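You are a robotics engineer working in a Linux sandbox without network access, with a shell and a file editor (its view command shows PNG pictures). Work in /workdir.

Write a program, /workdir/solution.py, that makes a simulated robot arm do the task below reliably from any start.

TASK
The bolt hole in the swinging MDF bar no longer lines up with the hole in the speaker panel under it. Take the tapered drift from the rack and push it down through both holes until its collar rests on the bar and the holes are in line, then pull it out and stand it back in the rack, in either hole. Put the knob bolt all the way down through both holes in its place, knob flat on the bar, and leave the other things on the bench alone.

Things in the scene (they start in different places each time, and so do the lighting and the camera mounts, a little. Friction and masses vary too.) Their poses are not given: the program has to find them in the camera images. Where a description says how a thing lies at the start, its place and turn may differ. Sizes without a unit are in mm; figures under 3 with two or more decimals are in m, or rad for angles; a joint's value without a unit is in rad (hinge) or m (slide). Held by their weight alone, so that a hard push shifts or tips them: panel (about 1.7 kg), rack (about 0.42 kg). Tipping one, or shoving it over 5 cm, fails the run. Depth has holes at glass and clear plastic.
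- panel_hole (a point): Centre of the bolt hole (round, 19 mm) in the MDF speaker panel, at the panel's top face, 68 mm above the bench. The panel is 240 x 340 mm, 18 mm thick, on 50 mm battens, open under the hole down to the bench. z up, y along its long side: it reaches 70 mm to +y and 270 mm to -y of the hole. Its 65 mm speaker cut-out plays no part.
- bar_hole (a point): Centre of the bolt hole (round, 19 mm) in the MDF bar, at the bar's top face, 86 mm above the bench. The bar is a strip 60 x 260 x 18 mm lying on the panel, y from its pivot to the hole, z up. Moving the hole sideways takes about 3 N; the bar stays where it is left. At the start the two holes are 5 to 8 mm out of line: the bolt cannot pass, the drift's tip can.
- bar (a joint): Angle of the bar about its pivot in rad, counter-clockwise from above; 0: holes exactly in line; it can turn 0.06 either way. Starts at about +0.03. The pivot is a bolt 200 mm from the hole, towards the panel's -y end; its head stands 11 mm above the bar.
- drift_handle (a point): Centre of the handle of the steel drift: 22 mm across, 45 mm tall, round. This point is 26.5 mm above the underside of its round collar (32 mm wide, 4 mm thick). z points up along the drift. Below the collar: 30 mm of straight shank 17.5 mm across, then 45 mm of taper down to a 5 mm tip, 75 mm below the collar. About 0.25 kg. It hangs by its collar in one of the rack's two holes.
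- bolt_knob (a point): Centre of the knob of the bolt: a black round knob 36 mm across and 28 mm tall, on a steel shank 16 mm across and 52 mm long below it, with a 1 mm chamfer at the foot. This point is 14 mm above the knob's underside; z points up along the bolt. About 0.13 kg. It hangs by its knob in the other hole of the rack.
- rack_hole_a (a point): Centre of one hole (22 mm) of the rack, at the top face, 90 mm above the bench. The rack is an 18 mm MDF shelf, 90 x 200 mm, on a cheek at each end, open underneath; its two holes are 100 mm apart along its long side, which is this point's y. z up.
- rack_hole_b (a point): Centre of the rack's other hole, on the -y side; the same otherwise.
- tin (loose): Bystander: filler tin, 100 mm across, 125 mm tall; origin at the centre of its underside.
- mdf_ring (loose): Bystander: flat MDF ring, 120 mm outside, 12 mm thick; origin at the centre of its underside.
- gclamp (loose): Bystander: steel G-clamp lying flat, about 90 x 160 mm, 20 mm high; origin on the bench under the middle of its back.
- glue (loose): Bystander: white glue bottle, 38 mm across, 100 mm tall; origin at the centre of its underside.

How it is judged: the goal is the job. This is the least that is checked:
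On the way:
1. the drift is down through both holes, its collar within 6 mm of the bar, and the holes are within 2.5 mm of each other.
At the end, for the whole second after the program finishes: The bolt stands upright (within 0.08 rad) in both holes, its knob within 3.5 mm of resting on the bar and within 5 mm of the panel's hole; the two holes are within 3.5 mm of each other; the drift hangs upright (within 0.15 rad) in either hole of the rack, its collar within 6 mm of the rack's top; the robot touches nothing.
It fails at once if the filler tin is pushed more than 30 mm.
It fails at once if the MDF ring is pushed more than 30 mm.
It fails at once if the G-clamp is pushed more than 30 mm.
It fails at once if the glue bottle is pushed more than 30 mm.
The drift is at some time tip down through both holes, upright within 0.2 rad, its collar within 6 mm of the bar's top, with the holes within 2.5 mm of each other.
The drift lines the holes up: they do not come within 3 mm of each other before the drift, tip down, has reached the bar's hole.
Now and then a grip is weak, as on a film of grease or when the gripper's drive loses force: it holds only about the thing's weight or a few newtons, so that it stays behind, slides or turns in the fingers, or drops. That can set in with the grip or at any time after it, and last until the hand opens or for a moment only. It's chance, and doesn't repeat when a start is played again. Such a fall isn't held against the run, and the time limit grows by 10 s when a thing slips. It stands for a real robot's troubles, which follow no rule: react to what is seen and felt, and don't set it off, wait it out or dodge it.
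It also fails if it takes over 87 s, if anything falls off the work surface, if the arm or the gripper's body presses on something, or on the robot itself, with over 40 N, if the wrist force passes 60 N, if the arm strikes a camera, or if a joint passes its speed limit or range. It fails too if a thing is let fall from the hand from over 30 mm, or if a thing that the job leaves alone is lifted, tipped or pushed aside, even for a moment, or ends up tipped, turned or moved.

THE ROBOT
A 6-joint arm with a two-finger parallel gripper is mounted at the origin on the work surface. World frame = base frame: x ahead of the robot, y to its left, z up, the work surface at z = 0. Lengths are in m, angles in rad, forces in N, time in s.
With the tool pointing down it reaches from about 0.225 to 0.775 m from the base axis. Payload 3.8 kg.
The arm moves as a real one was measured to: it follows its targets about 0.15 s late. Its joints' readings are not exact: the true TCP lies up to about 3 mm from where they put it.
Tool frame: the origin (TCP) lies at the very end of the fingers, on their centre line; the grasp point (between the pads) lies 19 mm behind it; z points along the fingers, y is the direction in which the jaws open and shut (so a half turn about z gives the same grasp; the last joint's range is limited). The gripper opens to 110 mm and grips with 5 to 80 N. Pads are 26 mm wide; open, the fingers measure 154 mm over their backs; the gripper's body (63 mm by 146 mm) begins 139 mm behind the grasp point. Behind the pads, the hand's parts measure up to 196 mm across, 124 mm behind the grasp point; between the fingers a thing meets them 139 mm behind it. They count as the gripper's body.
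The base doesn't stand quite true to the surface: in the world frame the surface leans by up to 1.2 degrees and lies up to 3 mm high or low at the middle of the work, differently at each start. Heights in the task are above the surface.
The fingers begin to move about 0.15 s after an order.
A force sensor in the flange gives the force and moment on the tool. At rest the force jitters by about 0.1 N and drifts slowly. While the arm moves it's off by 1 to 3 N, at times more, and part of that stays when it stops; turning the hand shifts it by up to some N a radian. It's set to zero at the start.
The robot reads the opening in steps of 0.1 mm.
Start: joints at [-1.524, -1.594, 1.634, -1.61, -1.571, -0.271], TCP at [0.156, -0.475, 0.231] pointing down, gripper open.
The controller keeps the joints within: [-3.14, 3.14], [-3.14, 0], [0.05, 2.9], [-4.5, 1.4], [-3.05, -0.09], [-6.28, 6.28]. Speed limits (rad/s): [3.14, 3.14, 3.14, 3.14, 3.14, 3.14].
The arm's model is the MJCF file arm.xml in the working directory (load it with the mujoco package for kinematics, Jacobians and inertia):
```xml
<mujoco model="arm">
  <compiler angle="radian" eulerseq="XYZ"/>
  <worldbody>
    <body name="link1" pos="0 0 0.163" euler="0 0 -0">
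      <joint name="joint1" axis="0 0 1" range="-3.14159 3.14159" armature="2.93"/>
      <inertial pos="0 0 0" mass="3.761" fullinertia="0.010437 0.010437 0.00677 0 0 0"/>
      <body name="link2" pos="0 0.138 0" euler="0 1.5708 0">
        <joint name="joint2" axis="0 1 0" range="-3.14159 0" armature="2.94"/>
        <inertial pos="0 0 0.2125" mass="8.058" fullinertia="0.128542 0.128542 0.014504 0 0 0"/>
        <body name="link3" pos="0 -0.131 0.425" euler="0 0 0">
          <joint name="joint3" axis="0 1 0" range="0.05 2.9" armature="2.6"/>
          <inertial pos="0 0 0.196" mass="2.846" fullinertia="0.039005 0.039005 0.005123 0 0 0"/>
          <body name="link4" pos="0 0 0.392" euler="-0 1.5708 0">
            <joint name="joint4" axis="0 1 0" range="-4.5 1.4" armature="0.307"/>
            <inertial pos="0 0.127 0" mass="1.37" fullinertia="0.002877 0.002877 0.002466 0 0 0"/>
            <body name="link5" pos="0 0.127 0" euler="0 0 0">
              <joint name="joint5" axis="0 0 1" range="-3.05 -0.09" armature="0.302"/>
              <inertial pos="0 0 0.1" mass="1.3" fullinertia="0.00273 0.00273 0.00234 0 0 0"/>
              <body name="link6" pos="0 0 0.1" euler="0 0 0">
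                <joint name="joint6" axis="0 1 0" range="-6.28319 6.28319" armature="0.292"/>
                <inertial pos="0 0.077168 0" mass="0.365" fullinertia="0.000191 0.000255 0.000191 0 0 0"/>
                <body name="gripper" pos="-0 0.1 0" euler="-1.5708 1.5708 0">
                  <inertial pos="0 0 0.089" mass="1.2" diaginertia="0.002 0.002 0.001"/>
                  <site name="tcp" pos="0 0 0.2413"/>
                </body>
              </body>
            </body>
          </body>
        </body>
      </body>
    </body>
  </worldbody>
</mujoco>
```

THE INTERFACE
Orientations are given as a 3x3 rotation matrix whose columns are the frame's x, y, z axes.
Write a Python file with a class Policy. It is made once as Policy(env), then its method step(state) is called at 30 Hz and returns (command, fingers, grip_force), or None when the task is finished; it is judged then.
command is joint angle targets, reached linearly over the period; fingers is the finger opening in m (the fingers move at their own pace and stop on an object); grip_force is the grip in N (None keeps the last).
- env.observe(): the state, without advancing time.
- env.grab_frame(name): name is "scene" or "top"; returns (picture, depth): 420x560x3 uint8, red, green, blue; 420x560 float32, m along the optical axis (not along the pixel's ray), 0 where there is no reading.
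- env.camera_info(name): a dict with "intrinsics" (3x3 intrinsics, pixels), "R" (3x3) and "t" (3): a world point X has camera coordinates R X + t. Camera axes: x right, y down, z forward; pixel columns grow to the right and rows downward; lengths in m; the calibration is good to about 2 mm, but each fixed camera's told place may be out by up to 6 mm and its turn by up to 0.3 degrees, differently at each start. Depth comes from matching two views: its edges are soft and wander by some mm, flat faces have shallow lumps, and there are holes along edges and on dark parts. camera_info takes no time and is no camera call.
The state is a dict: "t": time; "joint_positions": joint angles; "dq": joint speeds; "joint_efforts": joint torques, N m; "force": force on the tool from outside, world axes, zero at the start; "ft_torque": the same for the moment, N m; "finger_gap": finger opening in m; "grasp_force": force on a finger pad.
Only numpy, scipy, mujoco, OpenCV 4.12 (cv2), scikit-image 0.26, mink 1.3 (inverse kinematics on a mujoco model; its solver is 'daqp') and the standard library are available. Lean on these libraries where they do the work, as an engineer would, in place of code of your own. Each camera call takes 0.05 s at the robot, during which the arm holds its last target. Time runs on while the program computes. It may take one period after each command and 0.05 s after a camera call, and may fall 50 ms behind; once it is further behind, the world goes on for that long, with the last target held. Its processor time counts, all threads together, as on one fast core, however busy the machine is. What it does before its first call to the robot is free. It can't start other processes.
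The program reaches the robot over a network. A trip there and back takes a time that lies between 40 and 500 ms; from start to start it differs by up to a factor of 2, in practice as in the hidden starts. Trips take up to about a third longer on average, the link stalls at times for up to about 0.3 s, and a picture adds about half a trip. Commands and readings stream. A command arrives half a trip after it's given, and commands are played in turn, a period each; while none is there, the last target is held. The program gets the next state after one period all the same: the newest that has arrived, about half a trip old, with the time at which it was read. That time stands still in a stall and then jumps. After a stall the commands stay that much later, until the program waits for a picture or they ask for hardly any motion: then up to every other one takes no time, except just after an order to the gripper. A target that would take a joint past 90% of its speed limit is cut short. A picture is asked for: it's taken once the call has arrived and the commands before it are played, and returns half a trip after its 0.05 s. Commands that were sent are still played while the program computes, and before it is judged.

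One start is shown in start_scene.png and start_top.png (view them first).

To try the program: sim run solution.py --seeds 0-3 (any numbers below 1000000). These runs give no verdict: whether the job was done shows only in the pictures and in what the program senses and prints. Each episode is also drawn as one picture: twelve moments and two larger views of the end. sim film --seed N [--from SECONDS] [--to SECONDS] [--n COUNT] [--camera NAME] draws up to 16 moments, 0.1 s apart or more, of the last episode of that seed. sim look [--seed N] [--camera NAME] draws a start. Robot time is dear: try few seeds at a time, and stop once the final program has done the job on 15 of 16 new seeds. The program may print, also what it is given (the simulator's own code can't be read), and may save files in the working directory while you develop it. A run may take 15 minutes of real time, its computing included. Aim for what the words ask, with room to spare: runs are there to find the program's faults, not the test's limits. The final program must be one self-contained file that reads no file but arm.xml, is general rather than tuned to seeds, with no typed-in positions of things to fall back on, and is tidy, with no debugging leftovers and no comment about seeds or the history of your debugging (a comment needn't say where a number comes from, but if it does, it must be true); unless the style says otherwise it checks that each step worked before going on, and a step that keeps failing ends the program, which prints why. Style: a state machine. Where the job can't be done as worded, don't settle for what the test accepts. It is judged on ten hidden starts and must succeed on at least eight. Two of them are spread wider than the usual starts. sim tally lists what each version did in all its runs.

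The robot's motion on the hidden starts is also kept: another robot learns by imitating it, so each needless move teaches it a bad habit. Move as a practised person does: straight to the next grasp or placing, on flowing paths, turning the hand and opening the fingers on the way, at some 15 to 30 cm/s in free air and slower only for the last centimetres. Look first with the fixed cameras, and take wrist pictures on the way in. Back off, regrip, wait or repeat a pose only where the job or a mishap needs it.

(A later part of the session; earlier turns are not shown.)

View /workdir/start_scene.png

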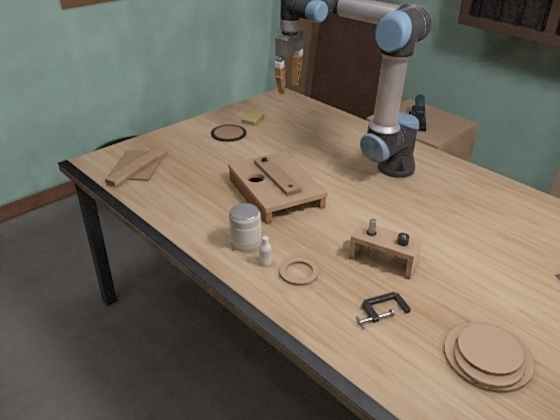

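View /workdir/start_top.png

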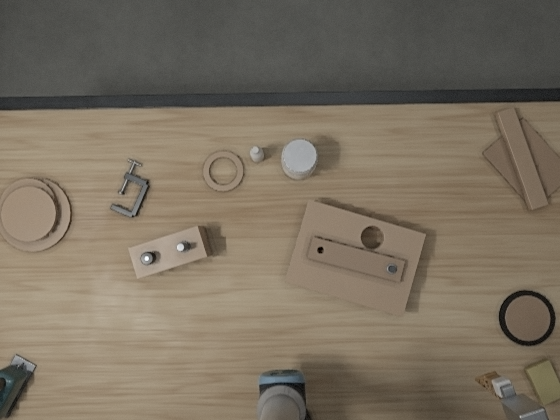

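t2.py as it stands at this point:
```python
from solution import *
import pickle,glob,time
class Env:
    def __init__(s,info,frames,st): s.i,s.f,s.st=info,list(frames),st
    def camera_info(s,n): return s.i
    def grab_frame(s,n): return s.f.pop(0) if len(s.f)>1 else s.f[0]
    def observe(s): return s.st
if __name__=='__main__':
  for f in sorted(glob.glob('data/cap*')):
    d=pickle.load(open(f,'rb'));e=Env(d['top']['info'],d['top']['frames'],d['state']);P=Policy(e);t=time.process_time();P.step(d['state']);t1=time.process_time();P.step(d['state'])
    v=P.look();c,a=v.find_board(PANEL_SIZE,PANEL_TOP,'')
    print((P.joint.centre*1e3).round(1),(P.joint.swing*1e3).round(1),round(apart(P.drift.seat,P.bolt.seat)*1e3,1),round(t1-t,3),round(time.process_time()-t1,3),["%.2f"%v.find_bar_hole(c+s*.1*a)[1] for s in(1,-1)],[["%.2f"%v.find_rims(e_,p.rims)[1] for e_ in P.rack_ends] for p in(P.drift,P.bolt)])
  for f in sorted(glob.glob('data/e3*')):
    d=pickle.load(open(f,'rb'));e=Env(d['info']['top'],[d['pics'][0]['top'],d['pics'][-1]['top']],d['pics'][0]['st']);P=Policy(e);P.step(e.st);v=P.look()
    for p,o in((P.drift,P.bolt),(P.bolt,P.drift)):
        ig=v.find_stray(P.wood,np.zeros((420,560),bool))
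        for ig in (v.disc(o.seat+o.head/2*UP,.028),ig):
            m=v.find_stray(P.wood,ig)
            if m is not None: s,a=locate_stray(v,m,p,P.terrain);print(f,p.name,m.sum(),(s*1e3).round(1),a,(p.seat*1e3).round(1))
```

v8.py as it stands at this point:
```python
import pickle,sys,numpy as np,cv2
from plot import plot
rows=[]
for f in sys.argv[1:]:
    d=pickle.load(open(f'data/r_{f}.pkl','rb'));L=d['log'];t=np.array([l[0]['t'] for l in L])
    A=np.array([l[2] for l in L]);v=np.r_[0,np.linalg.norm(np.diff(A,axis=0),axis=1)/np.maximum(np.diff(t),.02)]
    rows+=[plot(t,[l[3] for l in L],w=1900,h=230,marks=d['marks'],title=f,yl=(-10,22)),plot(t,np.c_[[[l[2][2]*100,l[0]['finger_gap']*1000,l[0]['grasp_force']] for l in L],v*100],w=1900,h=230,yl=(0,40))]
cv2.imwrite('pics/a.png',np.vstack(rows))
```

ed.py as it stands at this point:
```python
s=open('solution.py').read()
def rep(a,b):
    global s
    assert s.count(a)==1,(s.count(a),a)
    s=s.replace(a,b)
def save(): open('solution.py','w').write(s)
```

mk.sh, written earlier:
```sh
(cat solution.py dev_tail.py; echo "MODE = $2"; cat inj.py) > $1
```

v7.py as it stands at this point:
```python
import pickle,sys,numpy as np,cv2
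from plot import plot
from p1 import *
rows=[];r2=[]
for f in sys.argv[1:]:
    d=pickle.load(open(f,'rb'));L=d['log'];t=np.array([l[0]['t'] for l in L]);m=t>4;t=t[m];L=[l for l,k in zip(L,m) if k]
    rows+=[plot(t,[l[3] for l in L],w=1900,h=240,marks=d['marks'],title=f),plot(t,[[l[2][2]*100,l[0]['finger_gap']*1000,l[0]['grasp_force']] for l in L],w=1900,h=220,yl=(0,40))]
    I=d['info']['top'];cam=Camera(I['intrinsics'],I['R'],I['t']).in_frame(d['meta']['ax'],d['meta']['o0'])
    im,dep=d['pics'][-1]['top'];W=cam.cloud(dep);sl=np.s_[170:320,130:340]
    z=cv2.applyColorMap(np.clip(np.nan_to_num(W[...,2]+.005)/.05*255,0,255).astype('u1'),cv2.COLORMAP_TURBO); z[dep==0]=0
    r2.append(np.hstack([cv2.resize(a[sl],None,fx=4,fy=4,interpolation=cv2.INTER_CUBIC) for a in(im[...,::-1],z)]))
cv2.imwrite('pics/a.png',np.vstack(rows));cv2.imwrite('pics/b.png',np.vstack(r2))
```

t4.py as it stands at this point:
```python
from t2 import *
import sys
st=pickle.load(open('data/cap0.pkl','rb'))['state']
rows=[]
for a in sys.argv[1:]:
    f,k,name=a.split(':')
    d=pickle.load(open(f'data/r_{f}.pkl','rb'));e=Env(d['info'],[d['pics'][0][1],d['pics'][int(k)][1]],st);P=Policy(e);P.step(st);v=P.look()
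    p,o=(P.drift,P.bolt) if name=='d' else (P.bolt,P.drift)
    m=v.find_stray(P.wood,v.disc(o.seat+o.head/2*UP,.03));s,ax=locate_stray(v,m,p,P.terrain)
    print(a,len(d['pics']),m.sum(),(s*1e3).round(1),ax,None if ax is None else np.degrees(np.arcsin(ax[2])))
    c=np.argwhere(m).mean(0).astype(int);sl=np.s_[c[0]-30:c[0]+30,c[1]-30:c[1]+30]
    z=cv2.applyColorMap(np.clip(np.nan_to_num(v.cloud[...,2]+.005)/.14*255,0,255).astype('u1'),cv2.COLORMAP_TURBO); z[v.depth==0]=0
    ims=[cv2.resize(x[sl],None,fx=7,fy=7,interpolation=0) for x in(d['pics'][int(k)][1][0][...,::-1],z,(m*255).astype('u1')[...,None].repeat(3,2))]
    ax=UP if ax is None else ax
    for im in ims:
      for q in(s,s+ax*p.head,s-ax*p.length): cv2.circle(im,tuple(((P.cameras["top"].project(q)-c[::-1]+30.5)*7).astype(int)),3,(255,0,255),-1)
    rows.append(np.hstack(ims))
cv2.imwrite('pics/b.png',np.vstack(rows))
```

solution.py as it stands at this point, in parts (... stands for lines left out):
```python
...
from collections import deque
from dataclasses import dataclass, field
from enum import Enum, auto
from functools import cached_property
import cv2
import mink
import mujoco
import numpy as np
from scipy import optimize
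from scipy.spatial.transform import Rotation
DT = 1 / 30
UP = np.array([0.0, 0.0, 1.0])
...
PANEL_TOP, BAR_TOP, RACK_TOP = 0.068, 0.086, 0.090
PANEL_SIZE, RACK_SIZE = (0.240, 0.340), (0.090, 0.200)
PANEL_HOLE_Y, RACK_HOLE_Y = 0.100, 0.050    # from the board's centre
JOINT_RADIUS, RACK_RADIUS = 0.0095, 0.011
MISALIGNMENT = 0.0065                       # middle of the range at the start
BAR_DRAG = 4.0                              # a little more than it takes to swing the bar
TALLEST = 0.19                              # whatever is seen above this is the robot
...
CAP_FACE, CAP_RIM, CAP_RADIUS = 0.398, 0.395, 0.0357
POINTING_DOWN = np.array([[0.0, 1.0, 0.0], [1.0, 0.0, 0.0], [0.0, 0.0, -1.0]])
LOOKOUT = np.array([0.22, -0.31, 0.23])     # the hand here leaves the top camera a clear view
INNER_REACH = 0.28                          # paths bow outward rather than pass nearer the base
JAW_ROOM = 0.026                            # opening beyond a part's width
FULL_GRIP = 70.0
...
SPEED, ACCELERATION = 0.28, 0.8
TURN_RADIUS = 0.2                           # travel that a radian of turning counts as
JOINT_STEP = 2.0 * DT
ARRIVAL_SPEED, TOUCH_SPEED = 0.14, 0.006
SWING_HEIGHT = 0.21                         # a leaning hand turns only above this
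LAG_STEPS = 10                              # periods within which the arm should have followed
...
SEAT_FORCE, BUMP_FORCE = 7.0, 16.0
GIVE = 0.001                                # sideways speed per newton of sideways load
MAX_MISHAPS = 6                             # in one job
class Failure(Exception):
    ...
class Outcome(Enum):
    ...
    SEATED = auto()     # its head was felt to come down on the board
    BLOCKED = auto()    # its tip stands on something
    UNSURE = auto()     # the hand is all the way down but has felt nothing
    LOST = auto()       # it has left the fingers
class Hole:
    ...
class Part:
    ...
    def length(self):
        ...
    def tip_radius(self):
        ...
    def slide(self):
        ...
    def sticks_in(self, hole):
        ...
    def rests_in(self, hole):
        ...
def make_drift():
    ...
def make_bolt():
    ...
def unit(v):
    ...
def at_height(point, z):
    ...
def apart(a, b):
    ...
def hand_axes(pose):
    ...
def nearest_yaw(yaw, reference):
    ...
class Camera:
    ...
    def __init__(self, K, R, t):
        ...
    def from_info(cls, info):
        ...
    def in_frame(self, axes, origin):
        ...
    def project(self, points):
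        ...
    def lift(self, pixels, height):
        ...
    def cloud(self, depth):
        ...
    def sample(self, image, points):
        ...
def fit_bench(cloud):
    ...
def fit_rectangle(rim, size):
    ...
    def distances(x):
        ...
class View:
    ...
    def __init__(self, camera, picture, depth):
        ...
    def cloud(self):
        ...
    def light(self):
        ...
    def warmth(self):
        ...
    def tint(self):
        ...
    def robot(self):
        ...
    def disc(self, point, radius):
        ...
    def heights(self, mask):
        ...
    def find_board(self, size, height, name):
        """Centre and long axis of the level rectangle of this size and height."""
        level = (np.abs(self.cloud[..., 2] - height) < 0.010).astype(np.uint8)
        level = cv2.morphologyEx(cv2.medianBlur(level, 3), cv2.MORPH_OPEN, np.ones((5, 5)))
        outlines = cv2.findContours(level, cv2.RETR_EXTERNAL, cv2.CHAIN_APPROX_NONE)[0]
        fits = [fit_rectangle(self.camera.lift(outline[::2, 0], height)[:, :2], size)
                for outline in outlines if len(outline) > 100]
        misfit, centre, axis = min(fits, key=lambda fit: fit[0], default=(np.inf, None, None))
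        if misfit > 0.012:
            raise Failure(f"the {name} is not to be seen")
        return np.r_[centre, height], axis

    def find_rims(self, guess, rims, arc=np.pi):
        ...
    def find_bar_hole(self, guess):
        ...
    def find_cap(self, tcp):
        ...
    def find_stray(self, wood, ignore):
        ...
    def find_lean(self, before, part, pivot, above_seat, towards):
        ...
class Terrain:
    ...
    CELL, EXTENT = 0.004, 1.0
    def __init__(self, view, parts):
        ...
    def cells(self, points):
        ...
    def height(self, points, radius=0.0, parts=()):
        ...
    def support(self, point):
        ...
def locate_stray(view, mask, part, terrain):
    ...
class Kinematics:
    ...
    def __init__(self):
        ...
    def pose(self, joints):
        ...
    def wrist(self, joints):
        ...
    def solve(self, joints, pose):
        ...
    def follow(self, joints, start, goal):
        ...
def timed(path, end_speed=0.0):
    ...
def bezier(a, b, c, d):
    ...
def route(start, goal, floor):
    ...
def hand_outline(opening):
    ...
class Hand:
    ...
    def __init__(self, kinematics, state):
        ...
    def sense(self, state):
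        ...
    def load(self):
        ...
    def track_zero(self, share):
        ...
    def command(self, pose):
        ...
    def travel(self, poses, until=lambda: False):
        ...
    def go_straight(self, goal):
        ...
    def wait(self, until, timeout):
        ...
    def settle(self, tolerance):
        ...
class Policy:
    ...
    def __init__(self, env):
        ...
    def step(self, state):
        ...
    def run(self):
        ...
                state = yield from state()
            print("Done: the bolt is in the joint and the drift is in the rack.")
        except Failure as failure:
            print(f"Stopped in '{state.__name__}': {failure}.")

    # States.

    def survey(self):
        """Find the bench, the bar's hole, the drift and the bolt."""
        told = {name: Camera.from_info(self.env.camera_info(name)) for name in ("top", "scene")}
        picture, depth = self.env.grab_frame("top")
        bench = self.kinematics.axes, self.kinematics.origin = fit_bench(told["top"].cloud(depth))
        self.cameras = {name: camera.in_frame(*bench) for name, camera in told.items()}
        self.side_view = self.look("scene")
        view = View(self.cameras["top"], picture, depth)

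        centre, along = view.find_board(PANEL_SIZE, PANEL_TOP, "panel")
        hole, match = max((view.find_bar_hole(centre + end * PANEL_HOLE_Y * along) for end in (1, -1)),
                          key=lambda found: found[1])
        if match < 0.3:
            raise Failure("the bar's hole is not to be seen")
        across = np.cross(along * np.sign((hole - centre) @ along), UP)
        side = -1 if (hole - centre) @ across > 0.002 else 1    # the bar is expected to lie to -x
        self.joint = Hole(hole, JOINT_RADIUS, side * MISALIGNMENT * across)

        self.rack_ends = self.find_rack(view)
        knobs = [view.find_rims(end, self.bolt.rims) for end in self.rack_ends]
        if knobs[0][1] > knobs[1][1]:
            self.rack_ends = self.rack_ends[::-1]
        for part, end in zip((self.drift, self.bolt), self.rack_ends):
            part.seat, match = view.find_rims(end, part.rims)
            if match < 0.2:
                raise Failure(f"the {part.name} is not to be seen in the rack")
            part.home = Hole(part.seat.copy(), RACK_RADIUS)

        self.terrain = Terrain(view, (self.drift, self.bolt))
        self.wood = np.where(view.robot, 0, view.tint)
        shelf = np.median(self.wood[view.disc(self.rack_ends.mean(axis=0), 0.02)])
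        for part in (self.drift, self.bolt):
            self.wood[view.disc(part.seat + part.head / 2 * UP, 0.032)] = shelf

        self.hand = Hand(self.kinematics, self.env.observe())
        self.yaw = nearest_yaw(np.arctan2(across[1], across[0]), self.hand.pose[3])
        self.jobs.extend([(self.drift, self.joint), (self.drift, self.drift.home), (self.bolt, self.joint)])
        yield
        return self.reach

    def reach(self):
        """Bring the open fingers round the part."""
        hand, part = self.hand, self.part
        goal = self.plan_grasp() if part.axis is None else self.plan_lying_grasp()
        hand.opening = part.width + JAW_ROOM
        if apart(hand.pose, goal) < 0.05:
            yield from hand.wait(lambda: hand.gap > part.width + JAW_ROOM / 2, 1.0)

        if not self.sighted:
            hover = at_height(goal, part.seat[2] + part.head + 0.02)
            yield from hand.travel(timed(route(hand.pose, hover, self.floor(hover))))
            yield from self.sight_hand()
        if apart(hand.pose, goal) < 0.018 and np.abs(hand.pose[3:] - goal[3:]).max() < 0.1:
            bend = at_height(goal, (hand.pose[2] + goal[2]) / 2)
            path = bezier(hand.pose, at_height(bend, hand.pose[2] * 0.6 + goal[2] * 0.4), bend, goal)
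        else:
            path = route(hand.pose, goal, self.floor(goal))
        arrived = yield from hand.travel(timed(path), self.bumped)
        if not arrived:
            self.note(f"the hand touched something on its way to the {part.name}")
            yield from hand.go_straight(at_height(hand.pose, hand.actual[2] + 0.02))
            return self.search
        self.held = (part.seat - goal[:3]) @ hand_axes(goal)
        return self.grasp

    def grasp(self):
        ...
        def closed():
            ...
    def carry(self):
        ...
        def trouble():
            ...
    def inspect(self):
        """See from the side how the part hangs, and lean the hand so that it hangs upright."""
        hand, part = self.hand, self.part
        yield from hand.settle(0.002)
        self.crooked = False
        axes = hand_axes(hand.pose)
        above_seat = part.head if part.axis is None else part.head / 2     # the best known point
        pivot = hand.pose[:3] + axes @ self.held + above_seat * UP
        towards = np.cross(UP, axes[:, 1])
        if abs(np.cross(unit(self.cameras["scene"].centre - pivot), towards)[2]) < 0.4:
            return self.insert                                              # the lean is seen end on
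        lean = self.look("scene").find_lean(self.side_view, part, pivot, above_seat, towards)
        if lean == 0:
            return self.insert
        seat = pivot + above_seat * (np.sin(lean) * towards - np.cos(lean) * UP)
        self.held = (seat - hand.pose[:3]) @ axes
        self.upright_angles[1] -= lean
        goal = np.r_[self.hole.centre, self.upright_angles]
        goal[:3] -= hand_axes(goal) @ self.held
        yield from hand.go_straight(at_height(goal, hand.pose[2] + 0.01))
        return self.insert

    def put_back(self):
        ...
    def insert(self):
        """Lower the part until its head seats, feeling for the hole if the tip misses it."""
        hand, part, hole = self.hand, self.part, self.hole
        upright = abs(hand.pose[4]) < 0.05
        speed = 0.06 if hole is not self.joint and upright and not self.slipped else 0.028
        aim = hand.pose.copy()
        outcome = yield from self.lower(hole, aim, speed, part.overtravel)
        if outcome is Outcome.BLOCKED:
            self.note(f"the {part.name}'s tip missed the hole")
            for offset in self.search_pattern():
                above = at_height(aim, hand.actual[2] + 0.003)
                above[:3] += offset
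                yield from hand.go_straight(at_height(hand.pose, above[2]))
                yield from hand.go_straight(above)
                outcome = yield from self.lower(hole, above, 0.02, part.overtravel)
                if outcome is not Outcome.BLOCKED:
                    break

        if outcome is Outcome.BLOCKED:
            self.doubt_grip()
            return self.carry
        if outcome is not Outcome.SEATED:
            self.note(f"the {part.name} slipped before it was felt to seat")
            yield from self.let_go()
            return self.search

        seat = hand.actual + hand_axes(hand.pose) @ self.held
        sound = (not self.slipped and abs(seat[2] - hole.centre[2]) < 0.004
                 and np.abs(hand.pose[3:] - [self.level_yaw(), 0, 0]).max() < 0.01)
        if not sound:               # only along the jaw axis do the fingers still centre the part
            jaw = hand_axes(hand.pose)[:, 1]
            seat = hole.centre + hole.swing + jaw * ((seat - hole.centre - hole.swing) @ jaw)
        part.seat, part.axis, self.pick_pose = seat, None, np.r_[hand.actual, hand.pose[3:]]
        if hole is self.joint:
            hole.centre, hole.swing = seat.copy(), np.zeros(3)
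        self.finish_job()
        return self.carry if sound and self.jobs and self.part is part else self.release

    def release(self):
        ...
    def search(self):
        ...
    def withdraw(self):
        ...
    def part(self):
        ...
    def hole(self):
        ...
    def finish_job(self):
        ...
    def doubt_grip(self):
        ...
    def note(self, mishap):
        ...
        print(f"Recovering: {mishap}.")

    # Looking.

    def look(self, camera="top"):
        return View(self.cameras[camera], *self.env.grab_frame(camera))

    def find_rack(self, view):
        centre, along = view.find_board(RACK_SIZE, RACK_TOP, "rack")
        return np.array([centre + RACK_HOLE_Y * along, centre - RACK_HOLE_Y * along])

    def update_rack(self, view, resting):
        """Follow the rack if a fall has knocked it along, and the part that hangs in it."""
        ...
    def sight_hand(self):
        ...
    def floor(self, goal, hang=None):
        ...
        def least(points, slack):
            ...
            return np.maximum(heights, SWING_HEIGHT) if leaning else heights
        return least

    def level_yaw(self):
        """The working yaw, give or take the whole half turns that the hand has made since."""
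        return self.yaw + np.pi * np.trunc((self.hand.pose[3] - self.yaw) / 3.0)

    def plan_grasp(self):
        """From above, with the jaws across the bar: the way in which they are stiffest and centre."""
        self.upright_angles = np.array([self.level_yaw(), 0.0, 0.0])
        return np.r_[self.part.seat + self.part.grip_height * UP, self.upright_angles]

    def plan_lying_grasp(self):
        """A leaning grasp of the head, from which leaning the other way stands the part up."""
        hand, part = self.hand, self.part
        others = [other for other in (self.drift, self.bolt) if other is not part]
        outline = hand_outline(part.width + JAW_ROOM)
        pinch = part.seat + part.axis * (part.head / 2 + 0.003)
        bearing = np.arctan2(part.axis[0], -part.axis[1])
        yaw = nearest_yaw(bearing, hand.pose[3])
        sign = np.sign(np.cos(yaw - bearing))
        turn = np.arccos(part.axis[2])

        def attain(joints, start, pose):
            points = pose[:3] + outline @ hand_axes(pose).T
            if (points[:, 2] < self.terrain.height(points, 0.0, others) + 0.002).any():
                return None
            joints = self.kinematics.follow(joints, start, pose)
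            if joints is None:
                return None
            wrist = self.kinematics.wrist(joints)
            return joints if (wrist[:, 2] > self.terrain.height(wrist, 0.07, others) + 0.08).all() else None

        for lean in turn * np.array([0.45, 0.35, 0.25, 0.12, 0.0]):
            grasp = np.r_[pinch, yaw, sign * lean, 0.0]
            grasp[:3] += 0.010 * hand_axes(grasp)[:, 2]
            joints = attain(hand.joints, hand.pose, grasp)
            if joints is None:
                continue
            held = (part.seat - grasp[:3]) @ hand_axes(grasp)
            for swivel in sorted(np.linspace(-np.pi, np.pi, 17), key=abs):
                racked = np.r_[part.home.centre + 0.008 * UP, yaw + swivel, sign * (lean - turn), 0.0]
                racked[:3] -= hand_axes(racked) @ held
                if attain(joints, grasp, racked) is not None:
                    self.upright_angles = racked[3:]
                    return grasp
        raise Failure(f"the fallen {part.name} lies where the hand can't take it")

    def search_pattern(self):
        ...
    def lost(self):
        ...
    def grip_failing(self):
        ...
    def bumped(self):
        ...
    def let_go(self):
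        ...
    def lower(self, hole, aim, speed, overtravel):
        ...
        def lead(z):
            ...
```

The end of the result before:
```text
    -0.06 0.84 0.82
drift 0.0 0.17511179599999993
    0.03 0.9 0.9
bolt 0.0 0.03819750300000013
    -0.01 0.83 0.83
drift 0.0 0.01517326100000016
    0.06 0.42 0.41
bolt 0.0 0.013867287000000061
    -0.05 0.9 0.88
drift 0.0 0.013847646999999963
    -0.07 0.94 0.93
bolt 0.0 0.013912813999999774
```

```bash
cd /workdir; python - <<'E'
s=open('inj.py').read()
s=s.replace("        s.n += 1\n","""        if MODE[0] == 'crooked' and (s.n == 0 or s.part is s.bolt and not s.done):
            s.done = s.part is s.bolt; h = s.hand; g = h.pose.copy(); d = s.part.head - s.part.grip_height
            crown = g[:3] + d * UP; g[4] = -.25 if s.done else .35; g[:3] = crown + hand_axes(g)[:, 2] * d
            yield from h.go_straight(g); s.doubt_grip()
        s.n += 1
""")
open('inj.py','w').write(s)
E
sh mk.sh d1.py "('drop',3,.35)"; sh mk.sh d2.py "('crooked',)";  sh mk.sh d3.py "('drop',1,.2)"; sh mk.sh d4.py "('drop',2,.2)"; sim run d1.py --seeds 14; sim run d2.py --seeds 18; sim run d3.py --seeds 19-20;  sim run d4.py --seeds 21
```

```text
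seed 14: ran (40.74 s, 0.38 s of it while the program computed)
  peaks (forces smoothed over 0.04 s; joint_speed as a share of its limit): {'wrist_N': 14.18, 'joint_speed': 0.27}
  printed:
      joint [573.4 -90.4  86. ] [ 6.3  1.6 -0. ] drift [454.6 128.7  90. ] bolt [457.2 228.6  90. ]
    Recovering: the drift fell on the way.
      8.4 search->reach drift [560.9 -25.2  68.9] None bolt [457.2 228.6  90. ] None slipped True
      inspect [ 0.62846912 -0.3         0.        ] [ 1.44804901e-02 -1.35212508e-17  7.81148797e-03]
      18.2 insert->release drift [454.8 128.8  90. ] None bolt [457.2 228.6  90. ] None slipped False
      26.9 insert->carry drift [580.  -88.6  85.9] None bolt [457.2 228.6  90. ] None slipped False
      31.3 insert->release drift [454.9 128.6  90.2] None bolt [457.2 228.6  90. ] None slipped False
      38.4 insert->release drift [454.9 128.6  90.2] None bolt [580.1 -88.6  85.5] None slipped False
    Done: the bolt is in the joint and the drift is in the rack.
    /workdir/data/r_517711.pkl
seed 14 drawn, picture: /workdir/pics/film_27_14.png
1 run
seed 18: ran (37.21 s, 0.39 s of it while the program computed)
  peaks (forces smoothed over 0.04 s; joint_speed as a share of its limit): {'wrist_N': 30.51, 'joint_speed': 0.45}
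  printed:
      joint [ 431.6 -155.6   86. ] [ 6.2 -1.9  0. ] drift [447.4 175.7  90. ] bolt [445.6  75.2  90. ]
      5.8 insert->release drift [447.9 175.6  90. ] None bolt [445.6  75.2  90. ] None slipped False
      inspect [0.76709818 0.         0.        ] [0.   0.   0.01]
      15.1 insert->release drift [ 435.8 -159.4   86. ] None bolt [445.6  75.2  90. ] None slipped False
      22.6 insert->release drift [447.7 175.2  89.4] None bolt [445.6  75.2  90. ] None slipped False
      25.5 insert->release drift [447.7 175.2  89.4] None bolt [445.9  75.1  90. ] None slipped False
      inspect [0.77043193 0.         0.        ] [0.    0.    0.006]
    Recovering: the bolt's tip missed the hole.
      34.8 insert->release drift [447.7 175.2  89.4] None bolt [ 435.9 -159.4   86. ] None slipped False
    Done: the bolt is in the joint and the drift is in the rack.
    /workdir/data/r_529753.pkl
seed 18 drawn, picture: /workdir/pics/film_28_18.png
1 run
seed 19: ran (63.36 s, 0.9 s of it while the program computed)
  peaks (forces smoothed over 0.04 s; joint_speed as a share of its limit): {'wrist_N': 21.76, 'joint_speed': 0.4}
  printed:
      joint [520.3 -60.3  86. ] [ 6.2 -1.9  0. ] drift [466.8 385.6  90. ] bolt [456.8 284.7  90. ]
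      12.5 insert->carry drift [526.9 -62.7  86.6] None bolt [456.8 284.7  90. ] None slipped False
      17.8 insert->release drift [467.2 385.8  90. ] None bolt [456.8 284.7  90. ] None slipped False
    Recovering: the bolt fell on the way.
      24.4 search->reach drift [464.4 385.6  90. ] None bolt [491.2 114.9  17.8] [ 0.17361544 -0.9628218   0.20695859] slipped True
    Recovering: the bolt did not come up with the hand.
      29.6 put_back->search drift [464.4 385.6  90. ] None bolt [491.2 114.9  17.8] [ 0.17361544 -0.9628218   0.20695859] slipped True
      33.0 search->reach drift [464.4 385.6  90. ] None bolt [493.6 115.2  17.8] [ 0.16967808 -0.96352348  0.20695859] slipped True
      inspect [ 0.17431439 -0.74928211  0.        ] [ 1.15789263e-02 -7.15486832e-19  2.44702638e-03]
    Recovering: the bolt's tip missed the hole.
    Recovering: the bolt slipped before it was felt to seat.
      48.6 insert->search drift [464.4 385.6  90. ] None bolt [493.6 115.2  17.8] [ 0.16967808 -0.96352348  0.20695859] slipped False
      51.8 search->reach drift [464.7 384.1  90. ] None bolt [456.3 281.6  90. ] None slipped False
      60.8 insert->release drift [464.7 384.1  90. ] None bolt [527.2 -62.8  86.4] None slipped False
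    Done: the bolt is in the joint and the drift is in the rack.
    /workdir/data/r_432331.pkl
seed 20: ran (46.76 s, 0.76 s of it while the program computed)
  peaks (forces smoothed over 0.04 s; joint_speed as a share of its limit): {'wrist_N': 26.07, 'joint_speed': 0.43}
  printed:
      joint [ 534.9 -226.9   86. ] [ 6.5  0.1 -0. ] drift [496.7 167.5  90. ] bolt [508.6  66.5  90. ]
      12.0 insert->carry drift [ 541.9 -227.    84.1] None bolt [508.6  66.5  90. ] None slipped False
      16.9 insert->release drift [497.  167.5  90.1] None bolt [508.6  66.5  90. ] None slipped False
    Recovering: the bolt fell on the way.
      22.8 search->reach drift [495.8 167.8  90. ] None bolt [ 525.5 -102.4   17.8] [ 0.06688783 -0.97606053  0.20695859] slipped True
      inspect [ 0.06842139 -1.22174833  0.        ] [ 1.57148474e-02  6.50762850e-17 -3.64632673e-03]
    Recovering: the bolt's tip missed the hole.
      33.9 insert->release drift [495.8 167.8  90. ] None bolt [509.4  66.5  90. ] None slipped True
    Recovering: the bolt's tip missed the hole.
      44.3 insert->release drift [495.8 167.8  90. ] None bolt [ 542.1 -223.9   84.1] None slipped False
    Done: the bolt is in the joint and the drift is in the rack.
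    /workdir/data/r_659269.pkl
seed 19 drawn, picture: /workdir/pics/film_30_19.png
seed 20 drawn, picture: /workdir/pics/film_30_20.png
2 run
seed 21: ran (1.61 s)
  peaks (forces smoothed over 0.04 s; joint_speed as a share of its limit): {'wrist_N': 0.02, 'joint_speed': 0.0}
  printed:
    Stopped in 'survey': the panel is not to be seen.
    /workdir/data/r_611911.pkl
1 run
```

```bash
cd /workdir; cat > t7.py <<'E'
from t2 import *
import sys
d=pickle.load(open(f'data/r_{sys.argv[1]}.pkl','rb'));im,dep=d['pics'][0][1];c=Camera.from_info(d['info']);c=c.in_frame(*fit_bench(c.cloud(dep)));v=View(c,im,dep)
z=cv2.applyColorMap(np.clip(np.nan_to_num(v.cloud[...,2]+.005)/.14*255,0,255).astype('u1'),cv2.COLORMAP_TURBO); z[dep==0]=0
level = (np.abs(v.cloud[..., 2] - PANEL_TOP) < 0.010).astype(np.uint8)
level = cv2.morphologyEx(cv2.medianBlur(level, 3), cv2.MORPH_OPEN, np.ones((5, 5)))
cv2.imwrite('pics/b.png',np.hstack([im[...,::-1],z,(level*255)[...,None].repeat(3,2)]))
E
python t7.py 611911; python v8.py 432331 659269 529753
```

View /workdir/pics/b.png

View /workdir/pics/a.png

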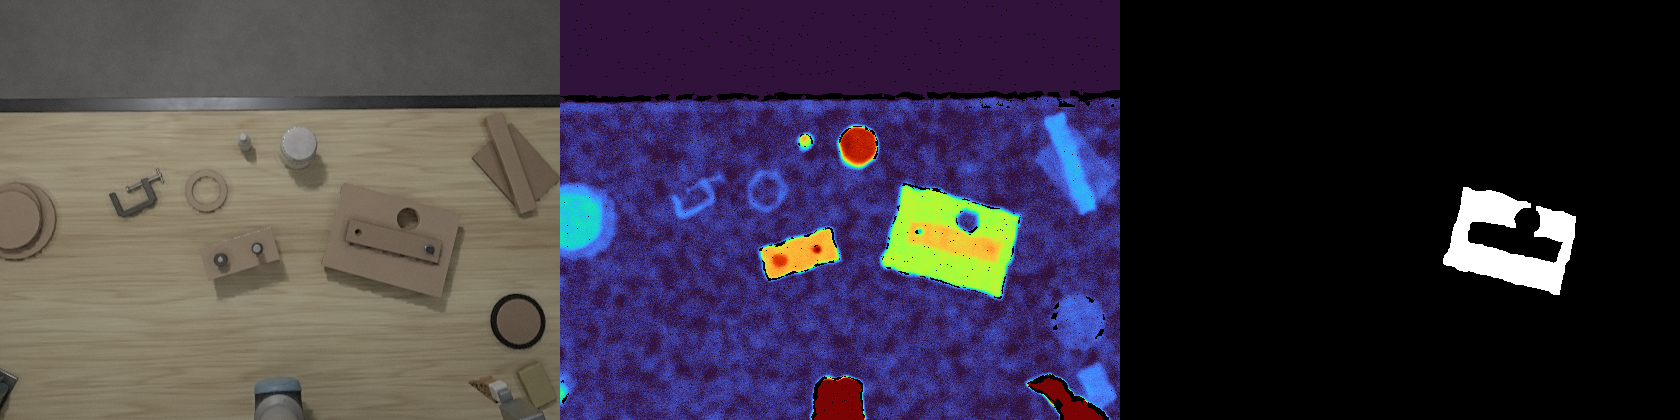

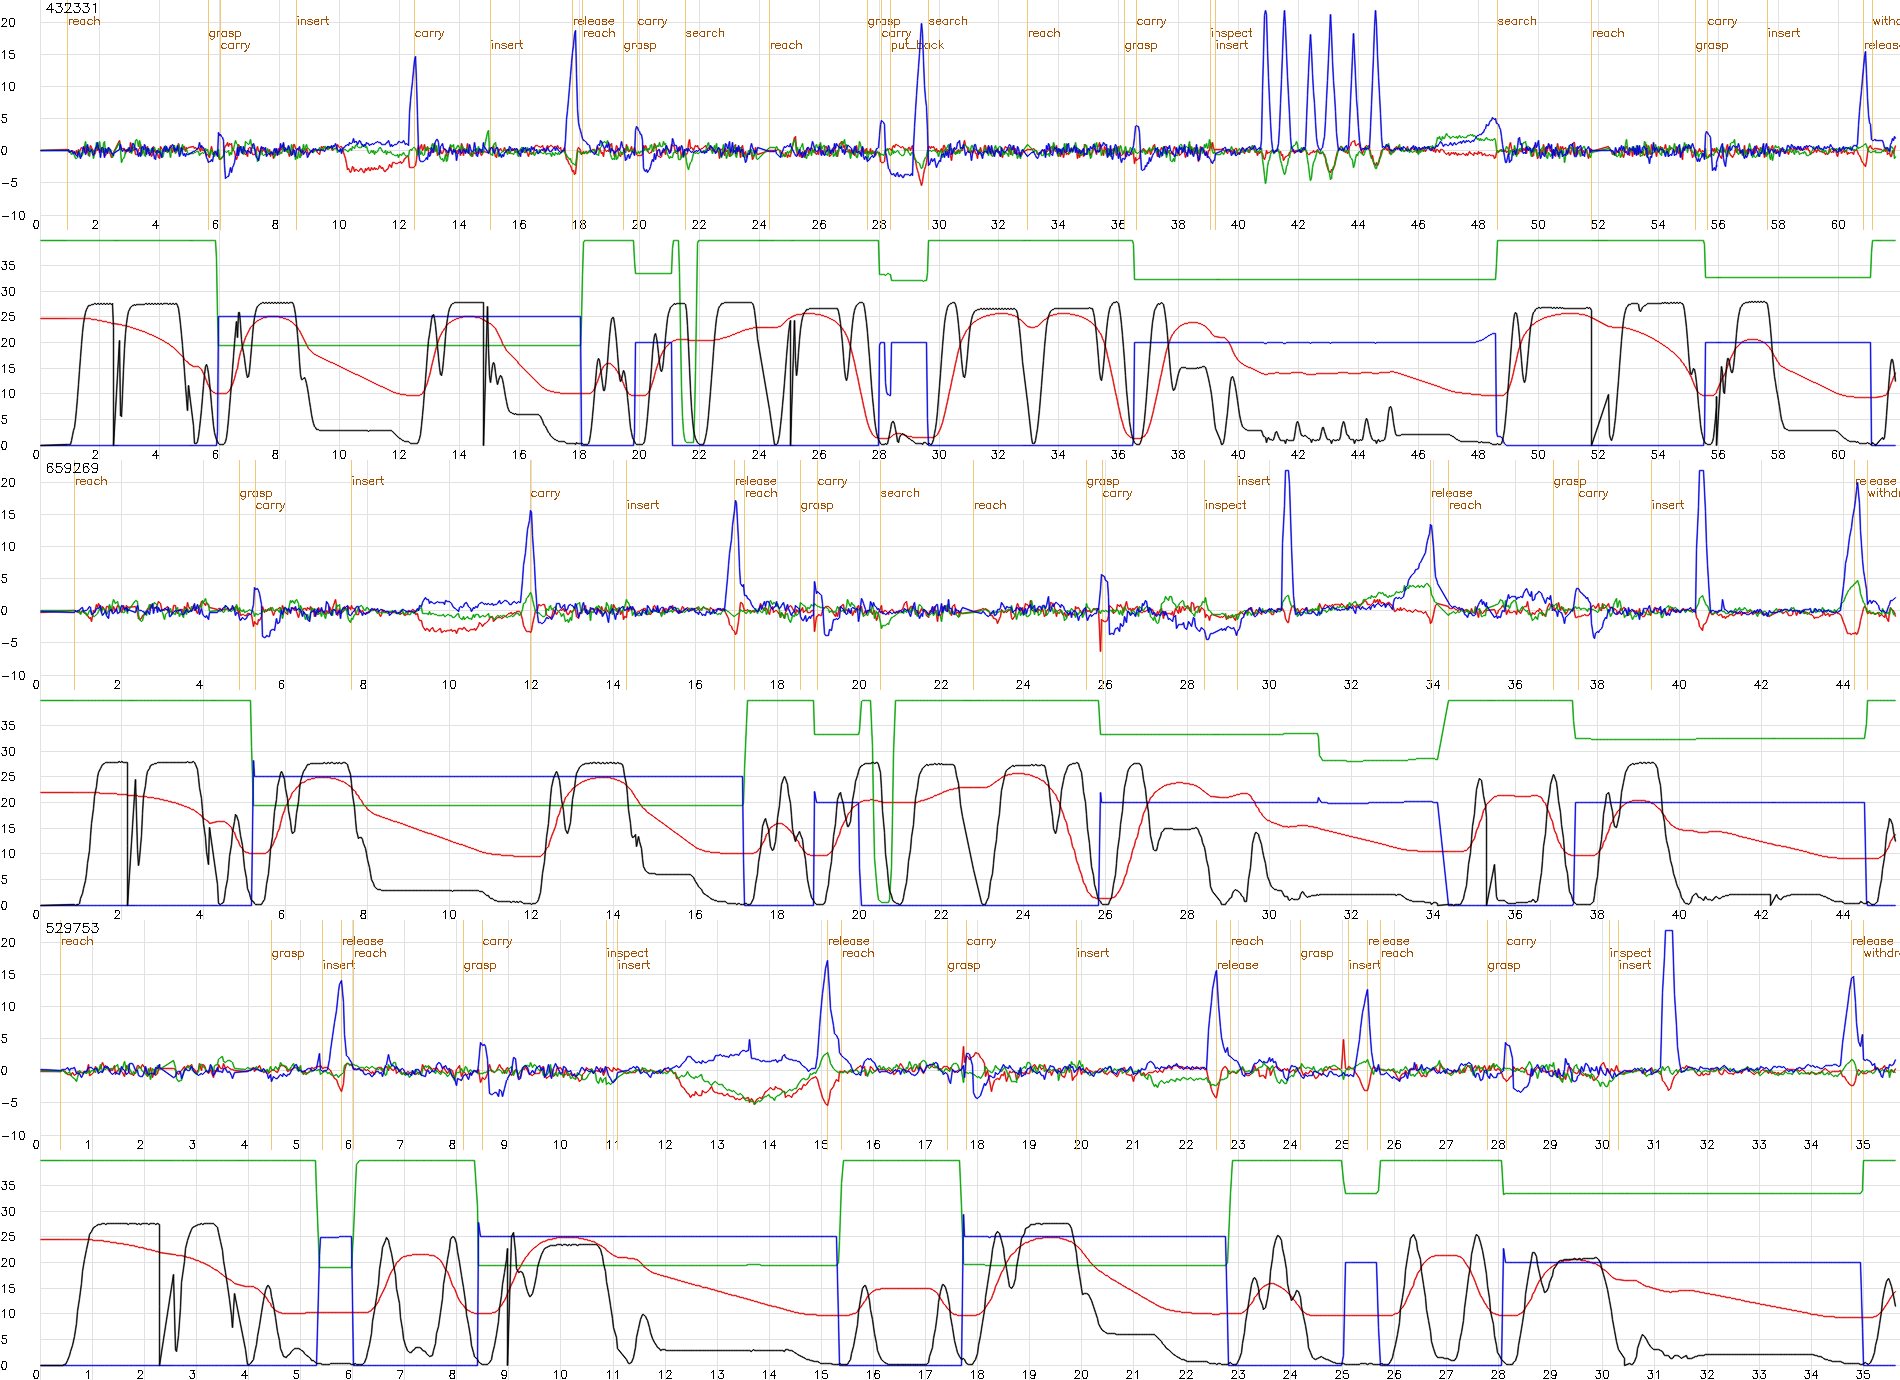

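```bash
cd /workdir; python - <<'E'
from ed import *
rep('''        fits = [fit_rectangle(self.camera.lift(outline[::2, 0], height)[:, :2], size)
                for outline in outlines if len(outline) > 100]
''','''        fits = []
        for outline in (outline for outline in outlines if len(outline) > 100):
            hull = cv2.convexHull(outline)      # leave out where the outline strays into a cut-out
            rim = [p for p in outline[::2, 0] if cv2.pointPolygonTest(hull, p.astype(float), True) < 5]
            fits.append(fit_rectangle(self.camera.lift(np.array(rim), height)[:, :2], size))
''')
a=s.index('    def survey(self):');b=s.index('    def reach(self):')
old=s[a:b]
body=old[old.index('        centre, along = view.find_board(PANEL'):old.index('        self.hand = Hand(')]
rep(old,'''    def survey(self):
        """Look at the bench and draw up the jobs."""
        for tries_left in (2, 1, 0):
            try:
                across = self.map_scene()
                break
            except Failure:
                if not tries_left:
                    raise
        self.hand = Hand(self.kinematics, self.env.observe())
        self.yaw = nearest_yaw(np.arctan2(across[1], across[0]), self.hand.pose[3])
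        self.jobs.extend([(self.drift, self.joint), (self.drift, self.drift.home), (self.bolt, self.joint)])
        yield
        return self.reach

''')
rep('''    def find_rack(self, view):''','''    def map_scene(self):
        """Find the bench, the bar's hole, the drift and the bolt; returns the way across the bar."""
'''+old[old.index('        told = {'):old.index('        centre, along = view.find_board(PANEL')]+body.rstrip()+'''
        return across

    def find_rack(self, view):''')
rep('''        part.seat, part.axis, self.pick_pose = seat, None, np.r_[hand.actual, hand.pose[3:]]
''','''        part.seat, part.axis = seat, None
        self.pick_pose, self.crooked = np.r_[hand.actual, hand.pose[3:]], False
''')
rep('''        if abs(np.cross(unit(self.cameras["scene"].centre - pivot), towards)[2]) < 0.4:
            return self.insert                                              # the lean is seen end on
''','''        if not self.shows_lean(hand.pose[3]):
            return self.insert
''')
rep('''    def plan_grasp(self):''','''    def shows_lean(self, yaw):
        """Whether the scene camera looks along the jaw axis enough to see a part lean about it."""
        sight = self.cameras["scene"].centre - self.hole.centre
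        return abs(np.cos(np.arctan2(sight[1], sight[0]) - yaw)) > 0.6

    def plan_grasp(self):''')
rep('''            for swivel in sorted(np.linspace(-np.pi, np.pi, 17), key=abs):
''','''            for swivel in swivels:
''')
rep('''        turn = np.arccos(part.axis[2])
''','''        turn = np.arccos(part.axis[2])
        swivels = sorted(np.linspace(-np.pi, np.pi, 17), key=lambda s: (not self.shows_lean(yaw + s), abs(s)))
''')
save()
E
cat > t8.py <<'E'
from t2 import *
st=pickle.load(open('data/cap0.pkl','rb'))['state']
L=[]
for f in glob.glob('data/cap*'): d=pickle.load(open(f,'rb'))['top'];L.append((f,d['info'],d['frames'][0]))
for f in glob.glob('data/r_*'): d=pickle.load(open(f,'rb'));L.append((f,d['info'],d['pics'][0][1]))
import solution
of=solution.fit_rectangle;M=[]
def fr(r,s):
    o=of(r,s)
    if np.isfinite(o[0]):M.append(round(o[0]*1e3,1))
    return o
solution.fit_rectangle=fr
for f,i,fr_ in L:
    M.clear();P=Policy(Env(i,[fr_],st));P.step(st);m=list(map(float,M));v=P.look();c,a=v.find_board(PANEL_SIZE,PANEL_TOP,'');h=P.joint.centre
    print(f[5:],m,'off',round((h-c)@unit(P.joint.swing)*1e3,1),round(np.linalg.norm((h-c)[:2])*1e3,1),'d',round(apart(P.drift.seat,P.bolt.seat)*1e3,1),sorted("%.2f"%v.find_bar_hole(c+s*.1*a)[1] for s in(1,-1)),[["%.2f"%v.find_rims(e_,p.rims)[1] for e_ in P.rack_ends] for p in(P.drift,P.bolt)],round(max(apart(p.seat,e) for p,e in zip((P.drift,P.bolt),P.rack_ends))*1e3,1))
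E
python t8.py; python t4.py 432331:3:b 432331:5:b 659269:3:b
```

View /workdir/pics/b.png

```text
cap0.pkl [7.6, 7.5, 21.1] off -5.6 101.3 d 100.3 ['0.11', '0.69'] [['0.33', '0.23'], ['0.20', '0.46']] 3.2
cap2.pkl [9.3, 23.7, 8.1] off -3.4 99.1 d 99.8 ['0.17', '0.65'] [['0.30', '0.21'], ['0.22', '0.47']] 3.1
cap1.pkl [8.0, 25.8, 7.7] off -5.5 100.7 d 99.7 ['0.20', '0.73'] [['0.33', '0.19'], ['0.25', '0.57']] 3.9
cap7.pkl [8.1, 6.5, 24.2] off -6.1 97.9 d 100.7 ['0.12', '0.49'] [['0.38', '0.19'], ['0.20', '0.41']] 4.5
cap4.pkl [8.7, 22.2, 7.4] off -2.7 99.9 d 100.0 ['0.23', '0.75'] [['0.36', '0.28'], ['0.26', '0.55']] 2.8
cap6.pkl [7.8, 5.1, 25.9] off -5.0 101.0 d 100.5 ['0.22', '0.67'] [['0.35', '0.21'], ['0.21', '0.49']] 2.4
cap3.pkl [8.4, 23.3, 5.1] off -6.3 100.9 d 101.2 ['0.17', '0.61'] [['0.31', '0.21'], ['0.24', '0.46']] 5.2
cap5.pkl [8.4, 19.3, 6.8] off -7.4 98.9 d 100.2 ['0.20', '0.63'] [['0.35', '0.27'], ['0.21', '0.51']] 2.8
r_627645.pkl [8.2, 23.3, 7.6] off -5.8 98.7 d 99.7 ['0.15', '0.61'] [['0.33', '0.20'], ['0.20', '0.44']] 4.1
r_529753.pkl [7.7, 26.1, 8.5] off -7.7 99.8 d 100.6 ['0.20', '0.57'] [['0.36', '0.31'], ['0.26', '0.54']] 1.9
r_659269.pkl [9.2, 8.4, 25.7] off -5.7 98.4 d 101.7 ['0.18', '0.50'] [['0.36', '0.33'], ['0.27', '0.56']] 3.4
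r_796548.pkl [6.4, 26.4, 7.2] off -3.8 99.1 d 100.1 ['0.27', '0.57'] [['0.38', '0.25'], ['0.25', '0.53']] 1.5
r_962725.pkl [8.2, 21.0, 5.5] off -4.0 100.4 d 101.3 ['0.24', '0.56'] [['0.23', '0.21'], ['0.21', '0.39']] 5.4
r_20908.pkl [7.5, 7.9, 27.1] off -5.3 100.0 d 100.0 ['0.25', '0.64'] [['0.39', '0.23'], ['0.25', '0.49']] 2.1
r_682417.pkl [9.5, 23.9, 9.7] off -5.6 99.0 d 98.9 ['0.19', '0.57'] [['0.29', '0.18'], ['0.21', '0.39']] 2.7
r_949315.pkl [8.0, 6.5, 22.4] off -5.7 99.5 d 98.8 ['0.44', '0.71'] [['0.35', '0.18'], ['0.23', '0.45']] 4.8
r_445725.pkl [7.2, 24.5, 7.9] off -4.1 101.0 d 99.1 ['0.26', '0.48'] [['0.26', '0.17'], ['0.19', '0.41']] 5.6
r_563727.pkl [9.1, 8.9, 23.9] off -4.8 99.6 d 98.3 ['0.31', '0.66'] [['0.37', '0.29'], ['0.27', '0.54']] 3.9
r_611911.pkl [9.0, 8.6, 22.7] off -5.0 99.0 d 100.5 ['0.16', '0.52'] [['0.37', '0.18'], ['0.24', '0.42']] 1.3
r_517711.pkl [7.5, 7.9, 27.1] off -5.3 100.0 d 100.0 ['0.25', '0.64'] [['0.39', '0.23'], ['0.25', '0.49']] 2.1
r_432331.pkl [8.9, 7.8, 13.6] off -4.7 100.2 d 101.3 ['0.23', '0.66'] [['0.29', '0.17'], ['0.15', '0.39']] 2.8
432331:3:b 9 109 [491.5 114.2  17.8] [ 0.18258796 -0.96116064  0.20695859] 11.944177188446332
432331:5:b 9 104 [493.2 117.4  17.8] [ 0.16012006 -0.96515787  0.20695859] 11.944177188446332
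659269:3:b 6 218 [ 525.9 -102.1   10.6] [ 0.06803703 -0.9952218   0.0700324 ] 4.015848099953319
```

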